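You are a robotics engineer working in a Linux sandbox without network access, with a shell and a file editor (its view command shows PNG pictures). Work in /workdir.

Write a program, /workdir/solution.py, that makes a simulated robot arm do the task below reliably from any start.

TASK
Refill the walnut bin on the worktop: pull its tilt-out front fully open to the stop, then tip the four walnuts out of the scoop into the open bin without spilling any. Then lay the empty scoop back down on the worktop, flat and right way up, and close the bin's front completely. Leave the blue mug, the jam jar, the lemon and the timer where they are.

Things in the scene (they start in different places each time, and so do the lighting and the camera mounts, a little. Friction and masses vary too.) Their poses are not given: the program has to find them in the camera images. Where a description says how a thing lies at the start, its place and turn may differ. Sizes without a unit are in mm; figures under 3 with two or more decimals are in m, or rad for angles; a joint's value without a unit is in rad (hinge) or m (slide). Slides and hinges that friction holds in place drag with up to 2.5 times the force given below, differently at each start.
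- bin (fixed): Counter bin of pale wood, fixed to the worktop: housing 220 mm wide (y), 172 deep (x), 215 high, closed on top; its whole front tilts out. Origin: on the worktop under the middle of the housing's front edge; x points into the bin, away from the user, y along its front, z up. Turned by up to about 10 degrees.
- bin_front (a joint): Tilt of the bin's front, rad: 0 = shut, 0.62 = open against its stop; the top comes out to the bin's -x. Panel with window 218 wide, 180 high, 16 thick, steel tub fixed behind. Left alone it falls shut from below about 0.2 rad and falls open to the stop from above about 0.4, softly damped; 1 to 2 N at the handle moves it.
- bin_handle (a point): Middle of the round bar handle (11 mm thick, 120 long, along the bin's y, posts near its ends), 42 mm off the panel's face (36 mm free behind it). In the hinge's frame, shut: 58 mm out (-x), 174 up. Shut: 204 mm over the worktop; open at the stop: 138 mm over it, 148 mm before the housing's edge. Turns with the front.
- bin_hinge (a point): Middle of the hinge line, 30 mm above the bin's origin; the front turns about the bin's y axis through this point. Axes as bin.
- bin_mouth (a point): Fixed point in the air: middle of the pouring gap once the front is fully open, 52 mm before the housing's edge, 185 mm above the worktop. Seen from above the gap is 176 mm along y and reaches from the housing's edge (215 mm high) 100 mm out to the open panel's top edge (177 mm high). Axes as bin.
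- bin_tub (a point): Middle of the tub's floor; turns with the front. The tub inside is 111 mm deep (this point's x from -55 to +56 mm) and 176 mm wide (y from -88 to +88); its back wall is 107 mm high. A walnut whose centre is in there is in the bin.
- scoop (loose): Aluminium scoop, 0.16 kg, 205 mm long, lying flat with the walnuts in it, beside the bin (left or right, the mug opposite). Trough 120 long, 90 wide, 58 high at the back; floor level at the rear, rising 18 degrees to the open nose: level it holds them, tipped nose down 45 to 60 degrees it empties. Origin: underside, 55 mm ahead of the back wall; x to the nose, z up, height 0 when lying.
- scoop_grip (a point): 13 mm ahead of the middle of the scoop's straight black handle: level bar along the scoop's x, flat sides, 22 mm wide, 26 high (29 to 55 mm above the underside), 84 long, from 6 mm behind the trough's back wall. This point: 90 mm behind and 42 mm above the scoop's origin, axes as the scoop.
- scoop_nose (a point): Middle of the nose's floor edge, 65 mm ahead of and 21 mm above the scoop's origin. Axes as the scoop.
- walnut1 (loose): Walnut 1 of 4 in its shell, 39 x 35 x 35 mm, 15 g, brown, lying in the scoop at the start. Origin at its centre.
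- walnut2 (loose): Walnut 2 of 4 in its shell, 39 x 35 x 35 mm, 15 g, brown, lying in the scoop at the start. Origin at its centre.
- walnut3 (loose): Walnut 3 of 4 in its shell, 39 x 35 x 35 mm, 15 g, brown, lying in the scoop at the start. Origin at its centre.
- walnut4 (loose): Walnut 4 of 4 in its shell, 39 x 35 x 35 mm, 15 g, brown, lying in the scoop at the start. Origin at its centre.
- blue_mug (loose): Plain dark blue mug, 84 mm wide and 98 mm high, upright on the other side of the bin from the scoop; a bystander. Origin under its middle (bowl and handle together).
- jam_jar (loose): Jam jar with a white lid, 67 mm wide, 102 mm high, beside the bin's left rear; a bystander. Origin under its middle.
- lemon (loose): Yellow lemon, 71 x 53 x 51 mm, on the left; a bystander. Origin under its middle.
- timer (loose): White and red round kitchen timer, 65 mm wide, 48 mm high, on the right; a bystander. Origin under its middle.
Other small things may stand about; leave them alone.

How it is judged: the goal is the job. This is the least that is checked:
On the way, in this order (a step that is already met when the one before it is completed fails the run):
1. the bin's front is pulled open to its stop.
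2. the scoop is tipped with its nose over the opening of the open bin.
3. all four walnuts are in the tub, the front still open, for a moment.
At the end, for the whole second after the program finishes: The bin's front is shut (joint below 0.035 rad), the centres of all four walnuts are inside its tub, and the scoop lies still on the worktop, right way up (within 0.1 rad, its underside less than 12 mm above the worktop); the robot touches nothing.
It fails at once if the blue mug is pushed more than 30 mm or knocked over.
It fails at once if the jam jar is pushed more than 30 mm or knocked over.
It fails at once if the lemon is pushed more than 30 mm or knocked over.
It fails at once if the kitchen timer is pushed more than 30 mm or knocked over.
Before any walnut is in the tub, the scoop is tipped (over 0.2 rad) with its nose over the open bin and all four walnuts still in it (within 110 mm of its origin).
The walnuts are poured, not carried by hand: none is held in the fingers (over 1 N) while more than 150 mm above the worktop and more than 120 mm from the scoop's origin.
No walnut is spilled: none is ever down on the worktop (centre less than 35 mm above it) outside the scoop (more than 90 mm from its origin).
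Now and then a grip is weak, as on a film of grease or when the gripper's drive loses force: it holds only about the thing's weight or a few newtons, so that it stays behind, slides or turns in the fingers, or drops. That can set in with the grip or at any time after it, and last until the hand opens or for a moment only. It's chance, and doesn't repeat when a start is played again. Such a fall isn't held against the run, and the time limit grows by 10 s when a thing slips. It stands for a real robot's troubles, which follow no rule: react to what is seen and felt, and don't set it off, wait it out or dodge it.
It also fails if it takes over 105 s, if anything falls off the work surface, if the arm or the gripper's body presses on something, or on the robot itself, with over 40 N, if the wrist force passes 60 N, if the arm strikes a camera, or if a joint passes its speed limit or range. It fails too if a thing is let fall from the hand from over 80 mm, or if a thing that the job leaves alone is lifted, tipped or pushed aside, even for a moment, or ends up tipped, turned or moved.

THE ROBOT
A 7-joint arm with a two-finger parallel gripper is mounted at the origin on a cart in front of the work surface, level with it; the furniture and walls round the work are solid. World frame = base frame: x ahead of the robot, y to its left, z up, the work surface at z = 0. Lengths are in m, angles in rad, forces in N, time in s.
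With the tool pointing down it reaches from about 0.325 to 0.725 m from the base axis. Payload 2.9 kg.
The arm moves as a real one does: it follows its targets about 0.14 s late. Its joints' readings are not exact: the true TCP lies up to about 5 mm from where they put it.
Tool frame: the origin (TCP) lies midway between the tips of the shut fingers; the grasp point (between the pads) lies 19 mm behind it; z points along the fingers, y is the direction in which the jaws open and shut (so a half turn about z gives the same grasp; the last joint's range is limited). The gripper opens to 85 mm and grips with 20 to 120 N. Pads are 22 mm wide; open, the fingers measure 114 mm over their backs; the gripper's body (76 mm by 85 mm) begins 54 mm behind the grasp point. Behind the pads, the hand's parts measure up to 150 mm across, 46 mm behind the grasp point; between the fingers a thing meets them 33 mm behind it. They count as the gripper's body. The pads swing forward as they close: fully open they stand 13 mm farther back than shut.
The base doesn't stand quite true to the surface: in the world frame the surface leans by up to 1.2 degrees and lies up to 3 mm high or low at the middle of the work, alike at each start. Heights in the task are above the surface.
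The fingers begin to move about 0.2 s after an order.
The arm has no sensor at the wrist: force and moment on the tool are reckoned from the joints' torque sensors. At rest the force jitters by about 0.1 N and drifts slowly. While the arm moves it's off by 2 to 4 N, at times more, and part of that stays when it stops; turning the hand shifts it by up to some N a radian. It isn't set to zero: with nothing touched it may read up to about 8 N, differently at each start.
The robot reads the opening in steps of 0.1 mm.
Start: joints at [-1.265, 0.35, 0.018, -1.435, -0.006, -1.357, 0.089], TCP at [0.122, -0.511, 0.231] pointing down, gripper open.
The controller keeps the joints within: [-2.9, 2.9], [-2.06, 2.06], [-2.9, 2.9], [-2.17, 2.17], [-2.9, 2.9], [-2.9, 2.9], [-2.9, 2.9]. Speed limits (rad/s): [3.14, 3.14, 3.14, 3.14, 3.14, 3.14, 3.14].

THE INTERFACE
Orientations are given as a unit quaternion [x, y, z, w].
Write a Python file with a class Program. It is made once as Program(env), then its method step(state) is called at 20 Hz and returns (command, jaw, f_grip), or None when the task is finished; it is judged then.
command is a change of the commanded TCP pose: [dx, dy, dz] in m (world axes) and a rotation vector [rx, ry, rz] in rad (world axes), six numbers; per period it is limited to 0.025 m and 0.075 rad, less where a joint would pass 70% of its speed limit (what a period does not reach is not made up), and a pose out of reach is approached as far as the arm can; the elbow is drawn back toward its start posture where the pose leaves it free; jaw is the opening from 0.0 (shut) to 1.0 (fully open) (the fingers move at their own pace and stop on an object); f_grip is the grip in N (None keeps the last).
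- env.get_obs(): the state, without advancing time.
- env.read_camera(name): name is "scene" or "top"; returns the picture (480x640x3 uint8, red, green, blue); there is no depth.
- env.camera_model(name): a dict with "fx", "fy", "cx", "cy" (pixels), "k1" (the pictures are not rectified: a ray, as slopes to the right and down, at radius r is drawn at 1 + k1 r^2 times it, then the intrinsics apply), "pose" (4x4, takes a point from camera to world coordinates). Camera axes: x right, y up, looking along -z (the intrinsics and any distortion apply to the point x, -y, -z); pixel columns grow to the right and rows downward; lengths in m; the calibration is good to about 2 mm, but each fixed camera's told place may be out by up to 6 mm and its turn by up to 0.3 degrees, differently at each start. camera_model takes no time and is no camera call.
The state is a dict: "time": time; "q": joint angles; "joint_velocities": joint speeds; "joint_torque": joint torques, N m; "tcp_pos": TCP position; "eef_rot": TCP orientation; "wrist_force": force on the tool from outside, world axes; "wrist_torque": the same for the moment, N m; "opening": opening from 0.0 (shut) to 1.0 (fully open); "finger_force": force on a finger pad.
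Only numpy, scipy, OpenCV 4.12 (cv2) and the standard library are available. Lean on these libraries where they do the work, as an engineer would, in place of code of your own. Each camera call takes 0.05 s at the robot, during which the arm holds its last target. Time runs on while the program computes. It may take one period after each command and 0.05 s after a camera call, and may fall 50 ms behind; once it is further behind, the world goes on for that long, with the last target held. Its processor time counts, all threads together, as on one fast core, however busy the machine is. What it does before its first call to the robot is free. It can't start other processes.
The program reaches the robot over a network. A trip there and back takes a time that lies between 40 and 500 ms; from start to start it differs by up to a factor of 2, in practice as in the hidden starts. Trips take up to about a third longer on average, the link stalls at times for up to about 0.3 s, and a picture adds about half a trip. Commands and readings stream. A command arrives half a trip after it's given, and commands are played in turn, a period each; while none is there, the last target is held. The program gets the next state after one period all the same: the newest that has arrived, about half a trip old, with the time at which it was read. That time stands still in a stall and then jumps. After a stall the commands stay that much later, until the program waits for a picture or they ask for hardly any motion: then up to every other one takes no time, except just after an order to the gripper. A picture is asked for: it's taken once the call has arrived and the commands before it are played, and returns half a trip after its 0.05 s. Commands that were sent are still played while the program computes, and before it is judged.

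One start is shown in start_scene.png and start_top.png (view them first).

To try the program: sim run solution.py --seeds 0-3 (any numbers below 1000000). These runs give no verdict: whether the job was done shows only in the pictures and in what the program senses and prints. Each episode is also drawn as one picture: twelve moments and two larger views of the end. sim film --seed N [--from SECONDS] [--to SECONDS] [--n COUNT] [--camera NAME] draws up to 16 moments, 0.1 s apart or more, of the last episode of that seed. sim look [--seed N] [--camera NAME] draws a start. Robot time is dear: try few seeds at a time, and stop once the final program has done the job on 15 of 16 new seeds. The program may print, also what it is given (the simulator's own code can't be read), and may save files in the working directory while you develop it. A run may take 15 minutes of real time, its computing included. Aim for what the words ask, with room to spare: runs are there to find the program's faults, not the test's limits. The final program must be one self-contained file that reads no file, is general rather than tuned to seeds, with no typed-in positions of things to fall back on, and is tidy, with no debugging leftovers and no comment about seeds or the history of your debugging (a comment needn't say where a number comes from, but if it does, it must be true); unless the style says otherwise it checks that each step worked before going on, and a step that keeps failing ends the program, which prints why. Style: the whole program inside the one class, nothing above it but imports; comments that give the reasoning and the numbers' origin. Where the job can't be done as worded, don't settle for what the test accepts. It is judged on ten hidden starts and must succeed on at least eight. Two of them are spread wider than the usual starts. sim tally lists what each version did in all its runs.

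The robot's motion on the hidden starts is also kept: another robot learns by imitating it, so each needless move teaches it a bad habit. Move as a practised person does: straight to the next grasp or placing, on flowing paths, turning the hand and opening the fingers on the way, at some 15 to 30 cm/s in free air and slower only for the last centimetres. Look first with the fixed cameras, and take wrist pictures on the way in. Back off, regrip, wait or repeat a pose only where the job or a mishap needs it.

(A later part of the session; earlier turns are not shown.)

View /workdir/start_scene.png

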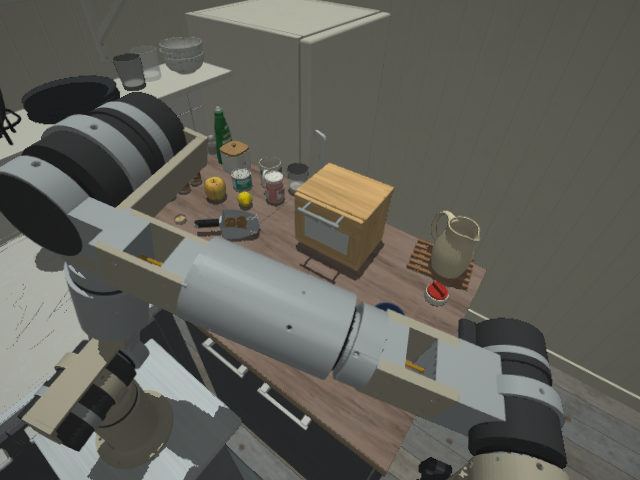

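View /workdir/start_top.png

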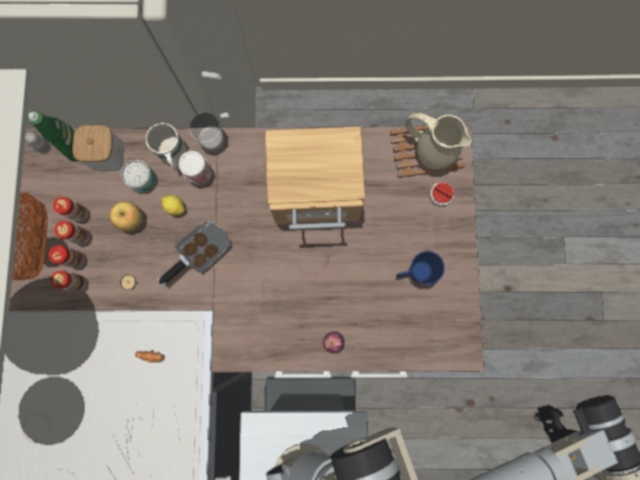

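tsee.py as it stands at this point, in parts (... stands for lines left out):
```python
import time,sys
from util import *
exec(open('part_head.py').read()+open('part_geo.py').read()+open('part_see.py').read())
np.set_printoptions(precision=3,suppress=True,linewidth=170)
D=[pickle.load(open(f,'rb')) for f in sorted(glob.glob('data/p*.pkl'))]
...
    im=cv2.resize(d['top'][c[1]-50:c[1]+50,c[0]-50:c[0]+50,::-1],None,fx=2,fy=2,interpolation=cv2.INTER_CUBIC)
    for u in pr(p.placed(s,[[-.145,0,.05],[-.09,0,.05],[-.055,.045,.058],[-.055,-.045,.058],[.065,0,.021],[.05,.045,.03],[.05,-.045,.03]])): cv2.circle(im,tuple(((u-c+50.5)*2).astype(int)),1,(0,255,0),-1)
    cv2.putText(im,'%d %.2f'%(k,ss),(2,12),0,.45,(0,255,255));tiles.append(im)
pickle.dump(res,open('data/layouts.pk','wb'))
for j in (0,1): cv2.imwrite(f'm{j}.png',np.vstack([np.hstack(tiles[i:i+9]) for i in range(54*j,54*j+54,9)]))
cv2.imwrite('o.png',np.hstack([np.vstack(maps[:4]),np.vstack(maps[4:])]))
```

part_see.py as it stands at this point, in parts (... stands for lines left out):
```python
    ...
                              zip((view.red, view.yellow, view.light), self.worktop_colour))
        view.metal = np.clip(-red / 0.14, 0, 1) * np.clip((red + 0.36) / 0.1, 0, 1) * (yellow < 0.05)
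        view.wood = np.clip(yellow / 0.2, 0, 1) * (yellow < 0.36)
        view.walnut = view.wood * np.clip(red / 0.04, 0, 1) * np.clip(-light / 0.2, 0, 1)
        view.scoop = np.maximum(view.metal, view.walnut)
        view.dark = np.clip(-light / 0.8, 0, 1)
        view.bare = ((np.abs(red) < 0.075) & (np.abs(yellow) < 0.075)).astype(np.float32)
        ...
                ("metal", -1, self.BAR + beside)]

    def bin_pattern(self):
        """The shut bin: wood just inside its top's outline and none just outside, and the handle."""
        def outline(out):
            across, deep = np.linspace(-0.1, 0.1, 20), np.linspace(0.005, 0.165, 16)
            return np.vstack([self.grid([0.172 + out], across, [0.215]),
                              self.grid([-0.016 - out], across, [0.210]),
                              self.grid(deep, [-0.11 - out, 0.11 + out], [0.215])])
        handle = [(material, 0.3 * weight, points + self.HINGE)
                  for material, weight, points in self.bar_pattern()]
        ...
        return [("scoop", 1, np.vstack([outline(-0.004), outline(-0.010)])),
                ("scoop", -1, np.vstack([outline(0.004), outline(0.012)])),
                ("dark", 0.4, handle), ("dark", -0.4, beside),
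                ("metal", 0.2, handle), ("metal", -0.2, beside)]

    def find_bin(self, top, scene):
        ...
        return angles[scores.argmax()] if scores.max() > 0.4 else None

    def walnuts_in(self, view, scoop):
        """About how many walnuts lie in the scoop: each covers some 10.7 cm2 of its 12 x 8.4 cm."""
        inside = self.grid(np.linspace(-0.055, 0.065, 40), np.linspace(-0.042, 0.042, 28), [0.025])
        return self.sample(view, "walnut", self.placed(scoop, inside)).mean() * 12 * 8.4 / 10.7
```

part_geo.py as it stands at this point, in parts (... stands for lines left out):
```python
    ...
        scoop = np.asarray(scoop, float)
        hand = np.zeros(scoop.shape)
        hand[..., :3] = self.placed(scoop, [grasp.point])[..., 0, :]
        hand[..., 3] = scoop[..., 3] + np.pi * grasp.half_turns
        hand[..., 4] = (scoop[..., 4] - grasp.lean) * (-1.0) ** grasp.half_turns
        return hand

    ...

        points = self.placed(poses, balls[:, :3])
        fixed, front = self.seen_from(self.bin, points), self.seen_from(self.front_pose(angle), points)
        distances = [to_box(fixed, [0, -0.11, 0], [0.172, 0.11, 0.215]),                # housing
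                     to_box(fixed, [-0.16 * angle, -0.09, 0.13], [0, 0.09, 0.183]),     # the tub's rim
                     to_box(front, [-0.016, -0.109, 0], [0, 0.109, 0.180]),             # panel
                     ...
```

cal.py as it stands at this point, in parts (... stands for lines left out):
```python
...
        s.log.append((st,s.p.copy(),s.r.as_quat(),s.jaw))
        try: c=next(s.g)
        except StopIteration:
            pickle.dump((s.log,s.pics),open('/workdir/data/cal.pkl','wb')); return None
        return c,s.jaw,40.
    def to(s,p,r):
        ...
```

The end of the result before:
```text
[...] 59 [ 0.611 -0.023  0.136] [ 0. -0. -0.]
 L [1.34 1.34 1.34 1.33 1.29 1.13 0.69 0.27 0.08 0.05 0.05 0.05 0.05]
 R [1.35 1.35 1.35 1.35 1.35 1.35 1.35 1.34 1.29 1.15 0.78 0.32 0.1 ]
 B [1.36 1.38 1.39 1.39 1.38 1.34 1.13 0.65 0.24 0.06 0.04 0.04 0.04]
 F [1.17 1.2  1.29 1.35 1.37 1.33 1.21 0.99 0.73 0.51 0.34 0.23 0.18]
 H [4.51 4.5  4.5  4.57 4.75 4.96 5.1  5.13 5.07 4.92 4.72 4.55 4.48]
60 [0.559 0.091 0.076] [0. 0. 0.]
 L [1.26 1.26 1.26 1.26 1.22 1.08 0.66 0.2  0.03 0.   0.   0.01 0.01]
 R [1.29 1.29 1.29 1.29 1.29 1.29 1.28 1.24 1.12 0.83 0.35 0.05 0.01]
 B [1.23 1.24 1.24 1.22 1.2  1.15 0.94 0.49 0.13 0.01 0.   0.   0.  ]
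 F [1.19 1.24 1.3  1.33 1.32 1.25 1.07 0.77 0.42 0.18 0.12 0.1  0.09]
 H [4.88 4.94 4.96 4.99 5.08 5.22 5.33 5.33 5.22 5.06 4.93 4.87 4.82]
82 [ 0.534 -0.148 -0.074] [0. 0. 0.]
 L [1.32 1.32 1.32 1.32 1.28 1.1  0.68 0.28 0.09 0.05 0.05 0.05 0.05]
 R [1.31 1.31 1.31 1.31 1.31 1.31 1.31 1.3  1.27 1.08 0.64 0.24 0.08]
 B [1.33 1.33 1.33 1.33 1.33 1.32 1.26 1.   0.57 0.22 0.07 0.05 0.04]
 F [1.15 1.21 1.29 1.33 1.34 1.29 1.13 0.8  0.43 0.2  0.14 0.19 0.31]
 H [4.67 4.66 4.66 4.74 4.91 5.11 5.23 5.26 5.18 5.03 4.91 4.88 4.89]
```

```bash
cd /workdir; python3 - <<'E'
s=open('part_see.py').read()
s=s.replace('''and the handle."""
        def outline(out):
            across''','''and the handle.

        In the pictures the lid overhangs the housing: it measures 228 by 174 mm.
        """
        def outline(out):
            across''')
s=s.replace("[0.172 + out]","[0.174 + out]").replace("[-0.11 - out, 0.11 + out]","[-0.114 - out, 0.114 + out]")
s=s.replace("view.walnut = view.wood * np.clip(red / 0.04, 0, 1) * np.clip(-light / 0.2, 0, 1)\n        view.scoop = np.maximum(view.metal, view.walnut)",
"view.walnut = (np.clip((yellow - 0.04) / 0.08, 0, 1) * np.clip((red + 0.02) / 0.04, 0, 1)\n                       * np.clip(-light / 0.15, 0, 1))\n        # The white hob has the metal's colour, but it is brighter.\n        view.scoop = np.maximum(view.metal * np.clip((0.35 - light) / 0.2, 0.3, 1), view.walnut)")
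s=s.replace('''("metal", 0.2, handle), ("metal", -0.2, beside)]''','''("metal", 0.2, handle), ("metal", -0.2, beside),
                ("walnut", 0.3, self.grid([-0.035, -0.015, 0.005], [-0.02, 0.02], [0.025]))]''')
s=s.replace("each covers some 10.7 cm2","each shows as some 9 cm2").replace("/ 10.7","/ 9")
open('part_see.py','w').write(s)
s=open('part_geo.py').read()
s=s.replace("[0, -0.11, 0], [0.172, 0.11, 0.215]),    ","[0, -0.114, 0], [0.174, 0.114, 0.215]),  ")
open('part_geo.py','w').write(s)
E
OMP_NUM_THREADS=1 python3 tsee.py 2>&1 | sed 's/\[ /[/g' | awk '{print $1,$8,$10,$12,$13}' | sort -k2 -n | head -12
cat > part_init.py <<'E'
    BAR_GAP = 0.034       # puts the inner finger midway in the 36 mm behind the bin's handle
    SCOOP_GAP = 0.046     # 12 mm to spare on each side of the scoop's handle
    SCOOP_FORCE = 90.0    # the load hangs some 8 cm ahead of the pads and tries to turn in them
    CARRY_HEIGHT = 0.235  # the scoop's underside passes 2 cm over the bin's lid
    POUR_PITCH = 1.0      # 57 degrees; it empties at 45 to 60

    SPEED = 0.28          # m/s
    TURN_RATE = 1.2       # rad/s, of the 1.5 that commands allow
    JOINT_RATE = 1.9      # rad/s, of the 2.2 above which commands are cut short
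    RAMP = 0.7            # s to reach full speed: 0.8 m/s2 at most, and the scoop's lip holds 3
    BUMP = 25.0           # N over the reading before a move that counts as running into something
    TRIES = 3

    class Mishap(Exception):
        """A step went wrong in a way that trying again may mend."""

    class Failure(Exception):
        """The job can't be finished."""

    def __init__(self, env):
        self.env = env
        self.state = None
        self.pose = None
        self.gap, self.force = self.STROKE, 20.0
        self.worktop_colour = None
        self.camera_error = {"top": np.zeros(3), "scene": np.zeros(3)}
        self.bin = self.scoop = None
        self.angle = 0.0
        self.commands = self.job()

    def step(self, state):
        self.state = state
        try:
            command = next(self.commands, None)
        except self.Failure as failure:
            print(f"Stopped at {state['time']:.1f} s: {failure}")
            return None
        return None if command is None else (command, self.gap / self.STROKE, self.force)

E
cat > part_move.py <<'E'
    # ------------------------------------------------------------------ moving

    def leg(self, to, overlap=0.0, pace=1.0):
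        """A part of a move: a pose to go straight to, or a row of poses to go through.

        It starts `overlap` seconds before the leg before it ends, which rounds the corner.
        """
        return SimpleNamespace(poses=np.atleast_2d(to), overlap=overlap, pace=pace)

    def path(self, start, legs):
        """The poses of a move, one for each period: the sum of its legs' smooth displacements."""
        ramp = np.hanning(round(self.RAMP / self.PERIOD) + 2)[1:-1]
        parts, end, here = [], 0, start
        for leg in legs:
            poses = np.vstack([here, leg.poses])
            steps = np.diff(poses, axis=0)
            periods = np.maximum(np.linalg.norm(steps[:, :3], axis=1) / self.SPEED,
                                 np.linalg.norm(steps[:, 3:], axis=1) / self.TURN_RATE) / self.PERIOD / leg.pace
            clock = np.r_[0, np.cumsum(periods + 1e-9)]
            if clock[-1] > 1e-3:
                progress = np.cumsum(np.convolve(np.ones(int(np.ceil(clock[-1]))), ramp))
                at = progress / progress[-1] * clock[-1]
                shift = np.stack([np.interp(at, clock, column) for column in (poses - here).T], 1)
                begin = max(end - round(leg.overlap / self.PERIOD), 0)
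                parts.append((begin, shift))
                end = max(end, begin + len(shift))
            here = poses[-1]
        path = np.tile(start, (max(end, 1), 1))
        for begin, shift in parts:
            path[begin:begin + len(shift)] += shift
            path[begin + len(shift):] += shift[-1]
        return path

    @staticmethod
    def resampled(path, count):
        at = np.linspace(0, len(path) - 1, count)
        return np.stack([np.interp(at, np.arange(len(path)), column) for column in path.T], 1)

    def within_rates(self, path):
        """The path, slowed if a joint or the hand's turning would be too fast for the controller."""
        coarse = self.resampled(np.vstack([self.pose, path]), len(path) // 4 + 2)
        seconds = len(path) * self.PERIOD / (len(coarse) - 1)
        joint_steps = np.abs(np.diff(self.predict_joints(coarse[None], seconds)[0, 1:], axis=0))
        turns = np.linalg.norm(np.diff(coarse[:, 3:], axis=0), axis=1)
        excess = max(joint_steps.max(initial=0) / self.JOINT_RATE, turns.max() / 1.35) / seconds
        return self.resampled(path, int(np.ceil(len(path) * excess))) if excess > 1 else path

    def command(self, pose):
        """The change in the base frame that takes the commanded TCP to the hand's pose."""
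        both = np.array([self.pose, pose])
        tips, (before, after) = self.placed(both, [[0, 0, -self.TIP]])[:, 0], self.rotation(both)
        self.pose = np.array(pose)
        return np.r_[self.LEAN @ (tips[1] - tips[0]),
                     self.LEAN @ Rotation.from_matrix(after @ before.T).as_rotvec()]

    def hand_pose(self, point, turn, near_yaw):
        """The pose for a grasp point and hand rotation given in the base frame."""
        yaw, pitch, roll = Rotation.from_matrix(self.LEAN.T @ turn).as_euler("ZYX")
        return np.r_[(point - self.LEVEL) @ self.LEAN, self.nearest(yaw, near_yaw, 2 * np.pi), pitch, roll]

    def measured_pose(self):
        turn = Rotation.from_quat(self.state["eef_rot"]).as_matrix() * [1, -1, -1]
        return self.hand_pose(self.state["tcp_pos"] + self.TIP * turn[:, 2], turn, self.pose[3])

    def follow(self, path, watch=None):
        """Plays a path. `watch` is called each period with the seconds that are left of it."""
        path = self.within_rates(path)
        before = self.state["wrist_force"].copy()
        for k, pose in enumerate(path):
            push = self.state["wrist_force"] - before
            if np.linalg.norm(push) > self.BUMP:
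                yield from self.yield_to(push)
                raise self.Mishap("the hand ran into something")
            if watch:
                watch((len(path) - 1 - k) * self.PERIOD)
            yield self.command(pose)

    def yield_to(self, push):
        """Takes the command back at once from where it has run ahead to just clear of the contact."""
        clear = self.measured_pose() + np.r_[0.004 * push / np.linalg.norm(push), 0, 0, 0]
        change = clear - self.pose
        periods = int(max(np.linalg.norm(change[:3]) / 0.015, np.linalg.norm(change[3:]) / 0.05)) + 1
        for pose in np.linspace(self.pose, clear, periods + 1)[1:]:
            yield self.command(pose)

    def wait(self, seconds, until=None):
        """Holds still for so long, or until a condition is met; returns whether it was."""
        for _ in range(round(seconds / self.PERIOD)):
            if until and until():
                return True
            yield np.zeros(6)
        return False

    def opening(self):
        return self.state["opening"] * self.STROKE

    def reach(self, goal, gap):
        """The empty hand's path to a goal: out along the fingers, across, and in along them.

        It crosses at the lowest height that clears the bin, and with the fingertips
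        over the tallest of the loose things (the jar, 102 mm).
        """
        balls, best = self.hand_balls(gap), None
        for height in (0.15, 0.19, 0.23, 0.27):
            away = self.backed(self.pose, 0.055) if self.pose[2] < 0.24 else self.pose
            above = self.backed(goal, 0.055)
            path = self.path(self.pose, [
                self.leg(away), self.leg(self.raised(away, height), self.RAMP),
                self.leg(self.raised(above, height), 0.55),
                self.leg(above, 0.55), self.leg(goal, self.RAMP if above[2] < height else 0.55)])
            clearance = self.bin_clearance(path, balls, self.angle)
            # Near its two ends the hand is close to the bin on purpose.
            room = np.minimum(np.linalg.norm(path[:, :3] - path[0, :3], axis=1),
                              np.linalg.norm(path[:, :3] - path[-1, :3], axis=1))
            spare = np.min(clearance - np.clip(0.25 * room - 0.012, -1, 0.02), where=room > 0.04, initial=1)
            if best is None or spare > best[0] + 0.002:
                best = spare, path
            if spare > 0:
                break
        return best[1]

    # ------------------------------------------------------------------ planning the scoop's moves

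    def grasps(self, scoop, angle):
        """The grasps of the lying scoop, each with its clearance from the bin and a cost.

        Leaning the hand back over the handle is the surer hold: should the scoop turn in the
        pads, the handle's end meets the hand before the walnuts roll. The other leans and places
        are there for reach and for room. The pads sit 4 mm high, well clear of the worktop.
        """
        balls, found = self.hand_balls(self.SCOOP_GAP), []
        for along in (0.0, 0.008, -0.02):
            for lean in (0.45, 0.3, 0.15, 0.0, -0.15, -0.3):
                if along > 0 and lean > 0.2:
                    continue    # the fingertips would reach the trough's back wall
                grasp = SimpleNamespace(point=self.GRIP + [along, 0, 0.004], lean=lean, half_turns=0)
                hand = self.holding(scoop, grasp)
                way_in = np.array([self.backed(hand, d) for d in (0, 0.02, 0.04, 0.055)])
                way_in = np.vstack([way_in, way_in[-1] + np.outer([0.04, 0.08, 0.12], np.eye(6)[2])])
                grasp.clearance = self.bin_clearance(way_in, balls, angle).min()
                centres = self.placed(hand, balls[:, :3])
                low = centres[:, 2] - balls[:, 3] < 0.11
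                to_things = (self.read_plan(self.to_things, centres[low]) - balls[low, 3]).min()
                grasp.cost = (2.5 * (0.45 - lean) + 60 * abs(along) + 300 * max(0.02 - grasp.clearance, 0)
                              + 150 * max(0.015 - to_things, 0))
                found.append(grasp)
        return sorted(found, key=lambda g: g.cost)

    def pouring(self, heading, pitch):
        """The scoop's poses as it tips about its nose, which sinks toward the middle of the mouth.

        The nose stays a little short of the middle, since the walnuts leave it rolling forward.
        """
        turn = heading - self.bin[3]
        nose = self.placed(self.bin, [[-0.058 - 0.008 * np.cos(turn), -0.022 * np.sin(turn), 0]])[0]
        poses = np.zeros((12, 6))
        poses[:, 3], poses[:, 4] = heading, np.linspace(0, pitch, len(poses))
        heights = np.linspace(self.CARRY_HEIGHT + self.NOSE[2], 0.205, len(poses))
        poses[:, :3] = nose + np.outer(heights, [0, 0, 1]) - self.placed(poses, [self.NOSE])[:, 0]
        return poses

    def pour_path(self, plan, start):
        """The hand's path from the grasp up, across to the mouth, and tipping."""
        tipping = self.holding(self.pouring(plan.heading, plan.pitch), plan.grasp)
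        return self.path(start, [self.leg(self.raised(start, tipping[0, 2])),
                                 self.leg(tipping[0], plan.overlap),
                                 self.leg(tipping[1:], 0.6, pace=0.55)])

    def feasible(self, approaches, paths):
        """For paths that start at grasps: by how much they break the joints' ranges, and their travel."""
        poses = np.array([np.vstack([np.linspace(self.pose, start, 9)[1:], self.resampled(path, 26)])
                          for start, path in zip(approaches, paths)])
        joints = self.predict_joints(poses, 0.25)
        beyond = np.maximum(self.JOINT_LOW - joints, joints - self.JOINT_HIGH)[:, 7:].max((1, 2))
        steps = np.abs(np.diff(joints, axis=1)).max(2)
        # The way to the mouth is travelled twice.
        return beyond, steps[:, :7].sum(1) + 2 * steps[:, 7:].sum(1)

    def with_half_turns(self, grasp, scoop):
        """The grasp in each of its half-turned forms that the last joint can take."""
        bearing = np.arctan2(scoop[1], scoop[0])
        return [SimpleNamespace(**{**vars(grasp), "half_turns": n}) for n in range(-3, 4)
                if abs(scoop[3] + n * np.pi - bearing) < 2.7]

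    def plan_pour(self):
        """Chooses grasp and pouring direction together, or None if the open front is in the way.

        Whether the arm reaches depends on both: tipping swings the wrist far out over the nose.
        """
        usable = [g for g in self.grasps(self.scoop, self.STOP) if g.clearance > 0.008]
        best_of_lean = {g.lean: g for g in reversed(usable)}
        bearing, plans = np.arctan2(self.bin[1], self.bin[0]), []
        for grasp in (h for g in best_of_lean.values() for h in self.with_half_turns(g, self.scoop)):
            for turn in np.radians([-90, -60, -30, 0, 30, 60, 90]):
                heading = self.nearest(self.bin[3] + turn, self.scoop[3], 2 * np.pi)
                if abs(heading + np.pi * grasp.half_turns - bearing) < 2.7:
                    # From the front the mouth is twice as wide as the scoop, from the side barely wider.
                    plans.append(SimpleNamespace(grasp=grasp, heading=heading, pitch=self.POUR_PITCH, overlap=0.7,
                                                 cost=grasp.cost + 1.2 * np.sin(turn) ** 4))
        if not plans:
            return None
        starts = [self.holding(self.scoop, plan.grasp) for plan in plans]
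        beyond, travel = self.feasible(starts, [self.pour_path(*pair) for pair in zip(plans, starts)])
        for k in np.argsort(travel + [plan.cost for plan in plans] + 100 * np.maximum(beyond, 0)):
            if beyond[k] > 0.05:
                break
            plan = plans[k]
            balls = np.vstack([self.hand_balls(0.022), self.scoop_balls(plan.grasp)])
            for plan.overlap in (0.7, 0.4, 0.1):
                clearance = self.bin_clearance(self.pour_path(plan, starts[k])[::2], balls, self.STOP)
                if clearance.min() > 0.007:
                    return plan
        return None

    def plan_shift(self):
        """A grasp with the front shut, and the nearest bare spot that leaves room with it open."""
        places = self.grid(np.arange(-0.2, 0.21, 0.02), np.arange(-0.2, 0.21, 0.02), np.arange(-1.2, 1.3, 0.3))
        places = places[np.argsort(np.hypot(places[:, 0], places[:, 1]) + 0.08 * np.abs(places[:, 2]))]
        spots = self.scoop + self.lying(places)
        outline = np.vstack([self.grid([-0.055, 0, 0.065], [-0.045, 0, 0.045], [0]),
                             self.grid([-0.14], [0], [0]), self.grid([-0.09], [-0.04, 0.04], [0])])
        spots = spots[self.read_plan(self.to_covered, self.placed(spots, outline)).min(1) > 0.015]
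        upright = SimpleNamespace(point=self.GRIP, lean=0.0, half_turns=0)
        hands = self.holding(spots, upright)
        balls = np.vstack([self.hand_balls(self.SCOOP_GAP), self.scoop_balls(upright)])
        roomy = np.min([self.bin_clearance(hands + [0, 0, z, 0, 0, 0], balls, self.STOP) for z in (0, 0.08, 0.15)], 0)
        spots = spots[(roomy > 0.03) & (np.abs(np.hypot(hands[:, 0], hands[:, 1]) - 0.54) < 0.13)][:8]
        grasps = [h for g in self.grasps(self.scoop, 0.0)[:4] if g.clearance > -0.004
                  for h in self.with_half_turns(g, self.scoop)]
        plans = [SimpleNamespace(grasp=grasp, spot=spot, cost=grasp.cost + 0.1 * k)
                 for grasp in grasps for k, spot in enumerate(spots)]
        if not plans:
            return None
        starts = [self.holding(self.scoop, plan.grasp) for plan in plans]
        paths = [self.shift_path(*pair) for pair in zip(plans, starts)]
        beyond, travel = self.feasible(starts, paths)
        for k in np.argsort(travel + [plan.cost for plan in plans] + 100 * np.maximum(beyond, 0)):
            balls = np.vstack([self.hand_balls(0.022), self.scoop_balls(plans[k].grasp)])
            clearance = self.bin_clearance(paths[k], balls, 0.0)
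            bare = self.read_plan(self.to_covered, self.placed(paths[k], balls[-10:, :3])).min(1)
            if beyond[k] < 0.05 and clearance.min() > min(clearance[0] - 0.002, 0.01):
                return plans[k]
        return None

    def shift_path(self, plan, start):
        """The hand's path for a short hop of the scoop, just clear of the worktop."""
        goal, hop = self.holding(plan.spot, plan.grasp), np.array([0, 0, 0.025, 0, 0, 0])
        return self.path(start, [self.leg(start + hop), self.leg(goal + hop, 0.5), self.leg(goal, 0.5)])

E
cat > part_job.py <<'E'
    # ------------------------------------------------------------------ the steps

    def at_bar(self, angles, offset, yaw):
        """The hand's poses at an offset (bin's axes) from the handle, for angles of the front.

        The hand leans out with the front as far as the arm can fold: its wrist
        stays 0.42 m from the shoulder, where the elbow's range ends at about 0.39.
        """
        bars = self.placed(self.front_pose(np.asarray(angles)), [self.BAR])[:, 0]
        points = bars + self.rotation(self.bin) @ offset
        leans = np.linspace(0.35, -0.1, 19)
        wrists = points[:, None] + 0.294 * np.c_[-np.sin(leans), 0 * leans, np.cos(leans)] @ self.rotation(self.bin).T
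        folds = (np.linalg.norm(wrists - self.SHOULDER, axis=-1) > 0.42).all(0)
        most = leans[folds.argmax()] if folds.any() else leans[-1]
        lean = np.interp(angles, [0, self.STOP], [min(most, 0.1), most])
        turn = yaw - self.bin[3]
        return np.c_[points, np.full(len(points), yaw), -lean * np.cos(turn), -lean * np.sin(turn)]

    def open_front(self):
        """Takes the handle from above and draws it along its arc to the stop."""
        yaw = self.nearest(self.bin[3] + np.pi / 2, np.clip(self.pose[3], -2, 2), np.pi)
        arc = self.at_bar(np.linspace(self.angle, self.STOP, 16), [0, 0, 0.006], yaw)

        def set_fingers(left):
            # The fingers start 0.2 s after an order, the arm is 0.14 s late.
            # They are set 2 mm under the bar's thickness: a light pinch in which it can turn.
            self.gap = 0.009 if left < 0.1 else self.BAR_GAP

        self.force = 20.0
        yield from self.follow(self.reach(arc[0], self.BAR_GAP), set_fingers)
        yield from self.wait(1.2, until=lambda: self.opening() < 0.015)

        def ease_off(left):
            # Toward the end the front hangs on the outer finger; slack fingers let
            # it down onto the stop without forcing it there.
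            if left < 0.55:
                self.gap = 0.026

        yield from self.follow(self.path(self.pose, [self.leg(arc[1:], pace=0.45)]), ease_off)
        self.angle = self.STOP

    def see_front(self, first):
        """The front's angle as the first camera that shows the handle sees it."""
        for name in sorted(self.camera_error, key=lambda n: n != first):
            view = self.look(name)
            angle = self.front_angle(view)
            print("front", name, angle, self.dbg)
            if angle is not None:
                return angle
        return None

    def take_scoop(self, grasp):
        def set_fingers(left):
            if left < 0.1:
                self.gap, self.force = 0.0, self.SCOOP_FORCE
            elif self.bin_clearance(self.pose, self.hand_balls(self.SCOOP_GAP), self.angle) > 0.02 or left < 1:
                self.gap = self.SCOOP_GAP

        yield from self.follow(self.reach(self.holding(self.scoop, grasp), self.SCOOP_GAP), set_fingers)
        yield from self.wait(0.15)

    def gripping(self):
        return 0.017 < self.opening() < 0.027 and self.state["finger_force"] > 0.4 * self.SCOOP_FORCE

    def let_go(self):
        self.gap = self.SCOOP_GAP
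        yield from self.wait(1.2, until=lambda: self.opening() > 0.026)

    def pour(self, plan):
        rest = self.pose.copy()
        way = self.pour_path(plan, rest)
        yield from self.follow(way)
        yield from self.wait(0.4)
        tipping = self.holding(self.pouring(plan.heading, plan.pitch), plan.grasp)
        yield from self.follow(self.path(self.pose, [
            self.leg(tipping[-2::-1]), self.leg(self.raised(rest, tipping[0, 2]), 0.6),
            self.leg(rest + [0, 0, 0.015, 0, 0, 0], plan.overlap), self.leg(rest, self.RAMP, pace=0.15)]))
        yield from self.let_go()

    def shut_front(self):
        """Pushes the handle along its arc with the sides of the fingers."""
        yaw = self.nearest(self.bin[3], np.clip(self.pose[3], -1.6, 1.6), np.pi)
        # Half a pad and half the bar are 16.5 mm. The push ends 9 mm early, well inside
        # the range from which the front falls shut, so that it can't jam against the housing.
        arc = self.at_bar(np.linspace(self.angle, 0.05, 16), [-0.0165, 0, 0], yaw)
        ready = arc[0] - np.r_[self.rotation(self.bin) @ [0.016, 0, 0], 0, 0, 0]
        yield from self.follow(self.reach(ready, self.SCOOP_GAP))
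        top = self.look("top")
        print("scoop", self.find_scoop(top), self.dbg, self.scoop, self.walnuts_in(top, self.scoop))
        away = arc[-1] + np.r_[self.rotation(self.bin) @ [-0.05, 0.03, 0.07], 0, 0, 0]
        yield from self.follow(self.path(self.pose, [self.leg(arc, pace=0.5), self.leg(away, 0.3)]))
        yield from self.wait(0.2)
        self.see_front("scene")

    def shift_scoop(self):
        plan = self.plan_shift()
        if plan is None:
            raise self.Failure("there is no way to take the scoop clear of the bin's front")
        yield from self.take_scoop(plan.grasp)
        yield from self.wait(1.2, until=self.gripping)
        yield from self.follow(self.shift_path(plan, self.pose))
        yield from self.let_go()
        self.scoop = plan.spot

    def job(self):
        # Commands are changes of the commanded pose, which begins as that of the start posture.
        point, turn, _ = self.arm_pose(self.START_JOINTS[None])
        self.pose = self.hand_pose(point[0], turn[0], self.START_JOINTS[0])
        top, scene = self.look("top"), self.look("scene")
        self.bin = self.find_bin(top, scene)
        self.scoop = self.find_scoop(top)
        self.map_worktop(top)
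        plan = self.plan_pour()
        if plan is None:
            yield from self.shift_scoop()
            plan = self.plan_pour()
        print(self.bin, self.scoop, plan)
        yield from self.open_front()
        yield from self.take_scoop(plan.grasp)
        self.see_front("scene" if self.scoop[1] > self.bin[1] else "top")
        yield from self.wait(1.2, until=self.gripping)
        yield from self.pour(plan)
        yield from self.shut_front()
E
cat > build.sh <<'E'
cat part_head.py part_init.py part_geo.py part_see.py part_move.py part_job.py > solution.py
cat solution.py devtail.py > dev.py
E
cat > devtail.py <<'E'


import pickle, os
Base = Program
class Program(Base):
    def __init__(s, env):
        s.log=[]; s.pics=[]
        class E:
            def read_camera(_, n):
                im=env.read_camera(n); s.pics.append(dict(n=n,im=im,m=env.camera_model(n),t=s.state['time'],pose=s.pose.copy())); return im
            def camera_model(_, n): return env.camera_model(n)
            def get_obs(_): return env.get_obs()
        np.set_printoptions(precision=3,suppress=True,linewidth=200)
        super().__init__(E())
    def step(s, st):
        out=None
        try:
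            out=super().step(st)
            g=s.commands; names=[]
            while g is not None and hasattr(g,'gi_code'): names.append(g.gi_code.co_name); g=g.gi_yieldfrom
            s.log.append((st,s.pose.copy(),s.measured_pose(),s.gap,'/'.join(names[1:])))
            return out
        finally:
            if out is None:
                f='/workdir/data/run_%d.pkl'%os.getpid(); print(f)
                pickle.dump(dict(log=s.log,pics=s.pics,bin=s.bin,scoop=s.scoop,err=s.camera_error,col=s.worktop_colour),open(f,'wb'))
E
sh build.sh
cat > tplan.py <<'E'
import pickle,time,sys,numpy as np
from solution import Program, Rotation
np.set_printoptions(precision=2,suppress=True,linewidth=170)
L=pickle.load(open('data/layouts.pk','rb'))
log,_=pickle.load(open('data/cal.pkl','rb'))
p=Program(None);Q=np.array([l[0]['q'] for l in log]);pt,tn,_=p.arm_pose(Q)
print('fk',abs(pt-.019*tn[:,:,2]-[l[0]['tcp_pos'] for l in log]).max(),abs(tn*[1,-1,-1]-Rotation.from_quat([l[0]['eef_rot'] for l in log]).as_matrix()).max())
for k,(b,s,tc,tt) in enumerate(L):
    p=Program(None);p.bin,p.scoop,p.to_covered,p.to_things=b,s,tc,tt;p.state=dict(q=p.START_JOINTS)
    pt,tn,_=p.arm_pose(p.START_JOINTS[None]);p.pose=p.hand_pose(pt[0],tn[0],-1.3)
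    t=time.time();pl=p.plan_pour();t=time.time()-t;msg=''
    if pl is None:
        t0=time.time();sh=p.plan_shift();msg='SHIFT %.2fs '%(time.time()-t0)
        if sh is None: print(k,'FAIL',[round(g.clearance,3) for g in p.grasps(s,0)[:5]]);continue
        msg+=str((sh.spot-s)[[0,1,3]])+' lean %.2f cl %.3f'%(sh.grasp.lean,sh.grasp.clearance);p.scoop=sh.spot;pl=p.plan_pour()
        if pl is None: print(k,'FAIL2',msg);continue
    g=pl.grasp;way=p.pour_path(pl,p.holding(p.scoop,g))
    print(k,b[[0,1,3]],s[[0,1,3]],'lean %.2f along %.3f n %d cl %.3f cost %.1f head %.0f turn %.1f ov %.1f T %.1f t %.2f'%(g.lean,g.point[0],g.half_turns,g.clearance,g.cost-2.5*(.45-g.lean),np.degrees(p.nearest(pl.heading-b[3],0,2*np.pi)),pl.heading-p.scoop[3],pl.overlap,len(way)*.05,t),msg)
E
OMP_NUM_THREADS=1 python3 tplan.py
```

```text
29 -1.764] nuts ang -0.012
92 -1.477] nuts ang -0.020
13 -1.433] nuts ang 0.000
4 -0.269] nuts ang 0.000
10 -0.064] nuts ang -0.008
0 ] nuts ang -0.008
105 ] nuts ang -0.008
16 ] nuts ang 0.012
23 ] nuts ang 0.008
28 ] nuts ang -0.008
30 ] nuts ang -0.016
33 ] nuts ang 0.004
fk 0.00015667904823568612 2.5139681700694677e-05
0 [ 0.57 -0.03  0.14] [0.52 0.29 0.15] lean -0.15 along -0.090 n 0 cl 0.145 cost 0.0 head -60 turn -1.1 ov 0.7 T 4.0 t 0.07 
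1 [ 0.63 -0.01 -0.16] [ 0.53  0.27 -0.28] lean 0.15 along -0.090 n 1 cl 0.164 cost 0.0 head -30 turn -0.4 ov 0.7 T 3.8 t 0.08 
2 [0.57 0.06 0.02] [0.51 0.24 1.08] lean 0.00 along -0.090 n 0 cl 0.033 cost 0.0 head -30 turn -1.6 ov 0.7 T 4.4 t 0.01 SHIFT 0.10s [-0.    0.08  0.  ] lean -0.15 cl 0.018
3 [ 0.66 -0.04 -0.07] [ 0.41 -0.39  3.03] lean 0.30 along -0.090 n -1 cl 0.194 cost 0.0 head -60 turn 2.1 ov 0.7 T 5.0 t 0.08 
4 [ 0.53  0.03 -0.04] [ 0.49 -0.26 -0.27] lean 0.00 along -0.090 n 0 cl 0.094 cost 0.0 head -30 turn -0.3 ov 0.7 T 4.4 t 0.06 
5 [ 0.6   0.1  -0.14] [ 0.54  0.32 -0.03] lean 0.15 along -0.090 n 1 cl 0.067 cost 0.0 head -30 turn -0.6 ov 0.7 T 3.6 t 0.08 
6 [ 0.58  0.05 -0.09] [0.54 0.32 0.45] lean -0.15 along -0.090 n 0 cl 0.047 cost 0.0 head -30 turn -1.1 ov 0.7 T 4.0 t 0.06 
7 [0.58 0.08 0.09] [ 0.52 -0.28  1.4 ] lean 0.45 along -0.090 n -1 cl 0.320 cost 0.0 head 90 turn 0.3 ov 0.7 T 4.0 t 0.08 
8 [ 0.59 -0.09 -0.12] [0.52 0.33 1.21] lean 0.30 along -0.090 n 0 cl 0.128 cost 0.0 head 0 turn -1.3 ov 0.7 T 4.3 t 0.07 
9 [0.61 0.03 0.09] [ 0.52 -0.37 -1.64] lean 0.45 along -0.090 n 1 cl 0.066 cost 0.0 head -60 turn 0.7 ov 0.7 T 4.8 t 0.08 
10 [ 0.59 -0.03 -0.11] [ 0.55  0.34 -0.06] lean 0.15 along -0.090 n 1 cl 0.190 cost 0.0 head -60 turn -1.1 ov 0.7 T 4.0 t 0.08 
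11 [ 0.51  0.08 -0.15] [ 0.4  -0.27 -2.78] lean 0.45 along -0.090 n 1 cl 0.088 cost 0.0 head -60 turn 1.6 ov 0.7 T 4.9 t 0.07 
12 [ 0.62 -0.02  0.11] [ 0.51 -0.27 -2.69] lean 0.30 along -0.090 n 1 cl 0.026 cost 0.0 head -90 turn 1.2 ov 0.7 T 4.5 t 0.07 
13 [ 0.62 -0.08 -0.08] [ 0.6   0.24 -1.43] lean 0.45 along -0.090 n 1 cl 0.273 cost 0.0 head -90 turn -0.2 ov 0.7 T 3.9 t 0.08 
14 [ 0.64  0.11 -0.15] [ 0.57 -0.27  2.59] lean 0.00 along -0.090 n -1 cl 0.242 cost 0.0 head -60 turn 2.5 ov 0.7 T 5.2 t 0.05 
15 [ 0.62  0.02 -0.06] [ 0.55  0.34 -0.49] lean 0.45 along -0.090 n 1 cl 0.219 cost 0.0 head -60 turn -0.6 ov 0.7 T 3.8 t 0.07 
16 [ 0.59 -0.1  -0.03] [ 0.43 -0.36  0.86] lean 0.45 along -0.090 n -1 cl 0.239 cost 0.0 head 60 turn 0.2 ov 0.7 T 3.8 t 0.08 
17 [ 0.56 -0.04 -0.13] [ 0.46 -0.37  2.94] lean 0.15 along -0.090 n -1 cl 0.163 cost 0.0 head -60 turn 2.2 ov 0.7 T 5.0 t 0.07 
18 [ 0.54  0.08 -0.14] [ 0.46 -0.33 -1.83] lean 0.30 along -0.090 n 1 cl 0.085 cost 0.0 head -30 turn 1.2 ov 0.7 T 4.7 t 0.08 
19 [ 0.6  -0.03  0.01] [ 0.43 -0.33 -2.17] lean 0.45 along -0.090 n 1 cl 0.029 cost 0.0 head -60 turn 1.1 ov 0.7 T 4.5 t 0.08 
20 [ 0.54  0.06 -0.16] [ 0.57 -0.3   0.71] lean 0.45 along -0.090 n -1 cl 0.273 cost 0.0 head 90 turn 0.7 ov 0.7 T 4.0 t 0.07 
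21 [0.62 0.05 0.02] [ 0.47 -0.33  1.47] lean 0.45 along -0.090 n -1 cl 0.360 cost 0.0 head 90 turn 0.1 ov 0.7 T 4.2 t 0.08 
22 [ 0.66 -0.01 -0.15] [ 0.56  0.29 -2.58] lean 0.00 along -0.090 n 1 cl 0.178 cost 0.0 head -60 turn 1.4 ov 0.7 T 4.2 t 0.05 
23 [ 0.58 -0.02 -0.  ] [ 0.54  0.33 -3.05] lean 0.00 along -0.090 n 1 cl 0.177 cost 0.0 head 60 turn -2.2 ov 0.7 T 5.0 t 0.07 
24 [ 0.54 -0.14 -0.07] [0.5  0.32 0.38] lean -0.30 along -0.090 n 0 cl 0.247 cost 4.3 head -60 turn -1.5 ov 0.7 T 4.4 t 0.06 
25 [ 0.58 -0.02  0.06] [ 0.57 -0.3  -1.59] lean 0.15 along -0.082 n 1 cl 0.022 cost 0.5 head -60 turn 0.6 ov 0.7 T 4.4 t 0.06 
26 [ 0.61  0.07 -0.08] [0.55 0.37 0.62] lean -0.15 along -0.090 n 0 cl 0.080 cost 0.0 head -30 turn -1.2 ov 0.7 T 4.1 t 0.06 
27 [ 0.58 -0.06 -0.14] [ 0.56  0.29 -0.54] lean 0.45 along -0.090 n 1 cl 0.235 cost 0.0 head -60 turn -0.6 ov 0.7 T 3.9 t 0.08 
28 [ 0.6  -0.1  -0.08] [ 0.53  0.25 -1.21] lean 0.45 along -0.090 n 1 cl 0.309 cost 0.0 head -60 turn 0.1 ov 0.7 T 4.0 t 0.08 
29 [ 0.63 -0.    0.01] [ 0.41 -0.3  -1.76] lean 0.15 along -0.090 n 1 cl 0.072 cost 0.0 head -60 turn 0.7 ov 0.7 T 4.4 t 0.08 
30 [ 0.66  0.02 -0.03] [ 0.43  0.34 -2.91] lean 0.45 along -0.090 n 1 cl 0.163 cost 0.0 head 90 turn -1.8 ov 0.7 T 4.9 t 0.05 
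31 [ 0.62 -0.01 -0.07] [ 0.52 -0.2  -0.54] lean 0.00 along -0.110 n 0 cl 0.019 cost 1.5 head -60 turn -0.6 ov 0.7 T 4.2 t 0.06 
32 [ 0.6  -0.08 -0.08] [ 0.48  0.27 -1.84] lean 0.45 along -0.090 n 1 cl 0.302 cost 0.0 head -90 turn 0.2 ov 0.7 T 4.0 t 0.08 
33 [ 0.67 -0.04  0.07] [ 0.54 -0.22 -0.36] lean -0.15 along -0.090 n 0 cl 0.034 cost 0.0 head -60 turn -0.6 ov 0.7 T 4.2 t 0.06 
34 [0.64 0.08 0.13] [ 0.36 -0.36 -1.83] lean -0.15 along -0.090 n 0 cl 0.252 cost 0.0 head -60 turn 0.9 ov 0.7 T 4.9 t 0.08 
35 [ 0.59 -0.03 -0.03] [ 0.46  0.31 -0.57] lean 0.45 along -0.090 n 1 cl 0.274 cost 0.0 head -60 turn -0.5 ov 0.7 T 3.9 t 0.08 
36 [ 0.62 -0.06  0.04] [0.56 0.33 1.58] lean 0.45 along -0.090 n 0 cl 0.045 cost 0.0 head 60 turn -0.5 ov 0.7 T 4.8 t 0.08 
37 [0.52 0.04 0.03] [ 0.46 -0.27  0.89] lean 0.45 along -0.090 n -1 cl 0.258 cost 0.0 head 90 turn 0.7 ov 0.7 T 3.9 t 0.08 
38 [ 0.6   0.05 -0.05] [ 0.37 -0.39  2.8 ] lean 0.30 along -0.090 n -1 cl 0.307 cost 0.0 head -60 turn 2.4 ov 0.7 T 5.4 t 0.06 
39 [ 0.65 -0.03 -0.17] [ 0.47 -0.4  -2.83] lean 0.30 along -0.090 n 1 cl 0.155 cost 0.0 head -60 turn 1.6 ov 0.7 T 5.0 t 0.09 
40 [0.61 0.   0.09] [ 0.44 -0.32  2.3 ] lean 0.30 along -0.090 n -1 cl 0.236 cost 0.0 head 90 turn -0.6 ov 0.7 T 3.9 t 0.06 
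41 FAIL [np.float64(0.524), np.float64(0.524), np.float64(0.512), np.float64(0.476), np.float64(0.544)]
42 [0.66 0.05 0.12] [ 0.56  0.37 -1.  ] lean 0.45 along -0.090 n 1 cl 0.285 cost 0.0 head -90 turn -0.5 ov 0.7 T 3.9 t 0.05 
43 [ 0.65 -0.13  0.15] [ 0.59  0.28 -0.49] lean 0.45 along -0.090 n 1 cl 0.322 cost 0.0 head -90 turn -0.9 ov 0.7 T 4.1 t 0.04 
44 [0.61 0.1  0.1 ] [ 0.59 -0.21  1.73] lean 0.00 along -0.090 n -1 cl 0.233 cost 0.0 head 90 turn -0.1 ov 0.7 T 3.9 t 0.06 
45 [ 0.67 -0.04  0.04] [ 0.6   0.27 -0.87] lean 0.45 along -0.090 n 1 cl 0.252 cost 0.0 head -60 turn -0.1 ov 0.7 T 3.9 t 0.05 
46 [ 0.57 -0.1  -0.11] [ 0.58  0.26 -2.37] lean 0.00 along -0.090 n 1 cl 0.257 cost 0.0 head -90 turn 0.7 ov 0.7 T 4.0 t 0.03 
47 [ 0.55 -0.02  0.08] [ 0.4  -0.32  0.71] lean 0.30 along -0.090 n -1 cl 0.241 cost 0.0 head 60 turn 0.4 ov 0.7 T 3.8 t 0.06 
48 [ 0.57 -0.06  0.  ] [ 0.59  0.23 -1.8 ] lean 0.15 along -0.090 n 1 cl 0.235 cost 0.0 head -90 turn 0.2 ov 0.7 T 3.9 t 0.04 
49 [0.59 0.01 0.13] [0.53 0.31 2.67] lean 0.45 along -0.090 n -1 cl 0.038 cost 0.0 head 90 turn -1.0 ov 0.7 T 4.7 t 0.06 
50 [ 0.69 -0.03 -0.12] [ 0.58 -0.28 -1.79] lean 0.00 along -0.090 n 1 cl 0.030 cost 0.0 head -60 turn 0.6 ov 0.7 T 4.3 t 0.05 
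51 [ 0.57  0.1  -0.16] [ 0.53  0.36 -3.01] lean -0.15 along -0.090 n 1 cl 0.094 cost 0.0 head 90 turn -1.9 ov 0.7 T 4.7 t 0.04 
52 [0.66 0.03 0.11] [ 0.45 -0.23  2.21] lean 0.45 along -0.090 n -1 cl 0.185 cost 0.0 head 90 turn -0.5 ov 0.7 T 3.8 t 0.04 
53 [0.54 0.09 0.01] [ 0.42 -0.34  2.  ] lean 0.45 along -0.090 n -1 cl 0.380 cost 0.0 head 90 turn -0.4 ov 0.7 T 4.3 t 0.04 
54 [ 0.62 -0.02 -0.08] [ 0.4  -0.36  1.3 ] lean 0.45 along -0.090 n -1 cl 0.343 cost 0.0 head 90 turn 0.2 ov 0.7 T 4.2 t 0.05 
55 [ 0.58 -0.01  0.09] [ 0.54  0.34 -0.06] lean 0.15 along -0.090 n 1 cl 0.188 cost 0.0 head -60 turn -0.9 ov 0.7 T 3.9 t 0.05 
56 [ 0.59 -0.09 -0.06] [ 0.43 -0.31  1.03] lean 0.45 along -0.090 n -1 cl 0.203 cost 0.0 head 60 turn -0.0 ov 0.7 T 3.7 t 0.05 
57 [ 0.55  0.06 -0.11] [ 0.52 -0.34 -0.38] lean 0.15 along -0.090 n 0 cl 0.205 cost 0.0 head 0 turn 0.3 ov 0.7 T 4.5 t 0.04 
58 [ 0.54  0.   -0.03] [ 0.53 -0.27  0.26] lean 0.30 along -0.090 n 0 cl 0.130 cost 0.0 head 30 turn 0.2 ov 0.7 T 3.9 t 0.04 
59 [ 0.61 -0.03  0.14] [0.42 0.28 0.81] lean -0.30 along -0.090 n 0 cl 0.138 cost 0.0 head -60 turn -1.7 ov 0.7 T 4.5 t 0.03 
60 [0.56 0.09 0.08] [ 0.53 -0.23  1.56] lean 0.45 along -0.090 n -1 cl 0.276 cost 0.0 head 90 turn 0.1 ov 0.7 T 3.9 t 0.04 
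61 [ 0.55  0.07 -0.08] [ 0.55 -0.29  0.52] lean 0.45 along -0.090 n -1 cl 0.257 cost 0.0 head 60 turn 0.5 ov 0.7 T 4.0 t 0.04 
62 [ 0.53  0.06 -0.01] [0.5  0.27 2.71] lean -0.30 along -0.082 n 0 cl 0.010 cost 3.5 head 90 turn -1.1 ov 0.7 T 4.4 t 0.02 
63 [ 0.6   0.08 -0.07] [ 0.44 -0.31  1.91] lean 0.45 along -0.090 n -1 cl 0.352 cost 0.0 head 90 turn -0.4 ov 0.7 T 4.2 t 0.06 
64 [ 0.54 -0.06 -0.09] [ 0.44 -0.26  1.03] lean 0.45 along -0.090 n -1 cl 0.168 cost 0.0 head 60 turn -0.1 ov 0.7 T 3.6 t 0.07 
65 [ 0.65 -0.01  0.04] [ 0.38 -0.35  1.57] lean 0.45 along -0.090 n -1 cl 0.344 cost 0.0 head 90 turn 0.0 ov 0.7 T 4.2 t 0.05 
66 [ 0.52 -0.15 -0.08] [0.49 0.32 2.91] lean 0.30 along -0.090 n -1 cl 0.260 cost 0.0 head 60 turn -1.9 ov 0.7 T 5.3 t 0.04 
67 [0.62 0.04 0.01] [0.54 0.23 1.21] lean 0.15 along -0.090 n 0 cl 0.024 cost 0.0 head 60 turn -0.2 ov 0.7 T 4.3 t 0.00 SHIFT 0.07s [-0.02  0.08  0.  ] lean -0.15 cl 0.021
68 [0.55 0.04 0.07] [ 0.46  0.21 -2.33] lean 0.45 along -0.090 n 1 cl 0.162 cost 0.0 head -90 turn 0.5 ov 0.7 T 3.6 t 0.13 SHIFT 0.08s [-0.    0.04  0.3 ] lean 0.45 cl 0.094
69 [ 0.6  -0.06  0.12] [ 0.58  0.41 -0.84] lean 0.45 along -0.090 n 1 cl 0.406 cost 0.0 head -90 turn -0.6 ov 0.7 T 4.4 t 0.07 
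70 [ 0.53 -0.03  0.02] [ 0.59 -0.34  1.25] lean 0.30 along -0.090 n -1 cl 0.268 cost 0.0 head 90 turn 0.3 ov 0.7 T 4.0 t 0.08 
71 [ 0.6   0.06 -0.14] [0.58 0.28 1.35] lean 0.15 along -0.090 n 0 cl 0.038 cost 0.0 head 60 turn -0.4 ov 0.7 T 4.4 t 0.06 SHIFT 0.12s [-0.    0.08  0.  ] lean -0.30 cl 0.015
72 [0.64 0.09 0.13] [ 0.35 -0.3  -1.74] lean -0.30 along -0.090 n 0 cl 0.230 cost 0.0 head -60 turn 0.8 ov 0.7 T 4.7 t 0.08 
73 [0.64 0.   0.05] [ 0.43 -0.31  0.22] lean 0.45 along -0.090 n -1 cl 0.273 cost 0.0 head 60 turn 0.9 ov 0.7 T 4.0 t 0.08 
74 [ 0.57 -0.02  0.05] [0.58 0.28 1.58] lean 0.15 along -0.090 n 0 cl 0.030 cost 0.0 head 60 turn -0.5 ov 0.7 T 4.5 t 0.06 
75 [0.66 0.08 0.06] [ 0.5  -0.3   0.17] lean 0.45 along -0.090 n -1 cl 0.281 cost 0.0 head 60 turn 0.9 ov 0.7 T 4.0 t 0.08 
76 [ 0.6  -0.09 -0.06] [0.6  0.32 1.64] lean 0.45 along -0.090 n -1 cl 0.041 cost 0.0 head 60 turn -0.7 ov 0.7 T 4.8 t 0.08 
77 [0.58 0.07 0.09] [0.42 0.35 2.48] lean 0.30 along -0.090 n -1 cl 0.042 cost 0.0 head 60 turn -1.3 ov 0.7 T 4.5 t 0.08 
78 [ 0.62  0.05 -0.18] [0.52 0.28 2.63] lean -0.30 along -0.082 n 0 cl 0.020 cost 0.5 head 90 turn -1.2 ov 0.7 T 4.4 t 0.05 
79 [ 0.53 -0.03  0.02] [0.48 0.25 1.52] lean 0.30 along -0.090 n 0 cl 0.021 cost 0.0 head 30 turn -1.0 ov 0.7 T 4.2 t 0.07 
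80 [0.6  0.07 0.05] [0.57 0.25 0.08] lean 0.00 along -0.090 n 0 cl 0.039 cost 0.0 head -30 turn -0.6 ov 0.7 T 3.7 t 0.05 SHIFT 0.08s [0.02 0.04 0.  ] lean 0.00 cl 0.064
81 [0.61 0.02 0.14] [ 0.55  0.2  -2.71] lean 0.15 along -0.090 n 1 cl 0.038 cost 0.0 head 90 turn -1.9 ov 0.7 T 4.7 t 0.05 
82 [ 0.53 -0.15 -0.07] [ 0.53  0.21 -1.51] lean 0.45 along -0.090 n 1 cl 0.322 cost 0.0 head -90 turn -0.1 ov 0.7 T 4.0 t 0.06 
83 [0.64 0.04 0.09] [ 0.44 -0.33  1.34] lean 0.45 along -0.090 n -1 cl 0.353 cost 0.0 head 90 turn 0.3 ov 0.7 T 4.2 t 0.07 
84 [ 0.61 -0.04 -0.02] [ 0.54  0.27 -1.85] lean 0.30 along -0.090 n 1 cl 0.264 cost 0.0 head -90 turn 0.3 ov 0.7 T 3.9 t 0.07 
85 [ 0.62 -0.03 -0.08] [ 0.54  0.33 -0.25] lean 0.45 along -0.090 n 1 cl 0.242 cost 0.0 head -60 turn -0.9 ov 0.7 T 3.9 t 0.07 
86 [ 0.56  0.09 -0.02] [ 0.56 -0.29 -1.33] lean 0.30 along -0.090 n 1 cl 0.071 cost 0.0 head -30 turn 0.8 ov 0.7 T 4.5 t 0.07 
87 [ 0.64 -0.07  0.03] [0.45 0.27 2.7 ] lean 0.45 along -0.090 n -1 cl 0.080 cost 0.0 head 60 turn -1.6 ov 0.7 T 4.7 t 0.07 
88 [ 0.6   0.03 -0.17] [ 0.54  0.27 -2.32] lean 0.15 along -0.090 n 1 cl 0.159 cost 0.0 head -60 turn 1.1 ov 0.7 T 4.0 t 0.05 
89 [ 0.58 -0.01 -0.06] [ 0.51 -0.24 -1.22] lean 0.15 along -0.090 n 0 cl 0.026 cost 0.0 head -30 turn 0.6 ov 0.7 T 4.2 t 0.13 SHIFT 0.16s [-0.   -0.04  0.  ] lean -0.15 cl 0.024
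90 [ 0.54  0.09 -0.09] [ 0.52 -0.2   2.12] lean 0.45 along -0.090 n -1 cl 0.216 cost 0.0 head 90 turn -0.6 ov 0.7 T 3.9 t 0.06 
91 [ 0.64 -0.01 -0.03] [0.54 0.3  1.7 ] lean 0.30 along -0.090 n 0 cl 0.020 cost 0.0 head 60 turn -0.7 ov 0.7 T 4.4 t 0.06 
92 [ 0.64  0.04 -0.01] [ 0.37 -0.34 -1.48] lean -0.15 along -0.090 n 0 cl 0.212 cost 0.0 head -60 turn 0.4 ov 0.7 T 4.8 t 0.07 
93 [ 0.55 -0.07 -0.17] [ 0.45 -0.29 -0.44] lean 0.00 along -0.090 n 0 cl 0.043 cost 0.0 head -30 turn -0.3 ov 0.7 T 4.2 t 0.05 
94 [ 0.63  0.1  -0.06] [ 0.37 -0.28 -3.1 ] lean 0.45 along -0.090 n 1 cl 0.192 cost 0.0 head -60 turn 2.0 ov 0.7 T 5.0 t 0.06 
95 [ 0.56 -0.02 -0.03] [ 0.48  0.32 -1.26] lean 0.45 along -0.090 n 1 cl 0.304 cost 4.8 head -60 turn 0.2 ov 0.7 T 4.0 t 0.07 
96 [ 0.56 -0.01  0.14] [ 0.56  0.25 -1.95] lean 0.15 along -0.090 n 1 cl 0.189 cost 0.0 head -90 turn 0.5 ov 0.7 T 3.8 t 0.08 
97 [ 0.56  0.08 -0.05] [ 0.49 -0.22 -3.07] lean 0.30 along -0.090 n 1 cl 0.114 cost 0.0 head -60 turn 2.0 ov 0.7 T 4.8 t 0.07 
98 [ 0.54 -0.03  0.13] [ 0.59 -0.25  1.67] lean 0.30 along -0.090 n -1 cl 0.177 cost 0.0 head 90 turn 0.0 ov 0.7 T 3.6 t 0.07 
99 [ 0.59  0.07 -0.17] [ 0.44 -0.17  1.12] lean 0.45 along -0.090 n -1 cl 0.240 cost 0.0 head 90 turn 0.3 ov 0.7 T 3.8 t 0.07 
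100 [0.66 0.05 0.02] [0.5  0.34 3.  ] lean 0.15 along -0.090 n -1 cl 0.097 cost 0.0 head 90 turn -1.4 ov 0.7 T 4.7 t 0.07 
101 [ 0.54 -0.04 -0.04] [ 0.58  0.2  -0.96] lean 0.45 along -0.090 n 1 cl 0.173 cost 0.0 head -60 turn -0.1 ov 0.7 T 3.8 t 0.07 
102 [ 0.63 -0.1   0.11] [ 0.46 -0.22 -2.56] lean 0.00 along -0.090 n 1 cl 0.033 cost 0.0 head -90 turn 1.1 ov 0.7 T 4.4 t 0.01 SHIFT 0.11s [-0.02 -0.12  0.  ] lean -0.15 cl 0.024
103 [ 0.63  0.06 -0.11] [ 0.48 -0.35 -2.22] lean 0.45 along -0.090 n 1 cl 0.080 cost 0.0 head -60 turn 1.1 ov 0.7 T 4.9 t 0.06 
104 [ 0.61 -0.06  0.02] [0.55 0.2  2.44] lean 0.15 along -0.090 n -1 cl 0.028 cost 0.0 head 60 turn -1.4 ov 0.7 T 4.5 t 0.06 
105 [ 0.64  0.01 -0.04] [ 0.49 -0.32 -1.55] lean 0.45 along -0.090 n 1 cl 0.035 cost 0.0 head -60 turn 0.5 ov 0.7 T 4.5 t 0.07 
106 [ 0.59 -0.08  0.09] [0.51 0.28 1.91] lean 0.45 along -0.090 n -1 cl 0.023 cost 0.0 head 30 turn -1.3 ov 0.7 T 4.5 t 0.07 
107 [ 0.64 -0.06 -0.08] [ 0.52  0.24 -0.85] lean 0.45 along -0.090 n 1 cl 0.250 cost 0.0 head -60 turn -0.3 ov 0.7 T 3.8 t 0.08 
108 [ 0.52  0.07 -0.08] [ 0.53 -0.23  1.87] lean 0.45 along -0.090 n -1 cl 0.245 cost 0.0 head 90 turn -0.4 ov 0.7 T 4.0 t 0.07 
109 [ 0.61  0.04 -0.04] [ 0.5  -0.37  0.28] lean 0.45 along -0.090 n -1 cl 0.304 cost 0.0 head 60 turn 0.7 ov 0.7 T 4.2 t 0.07
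```

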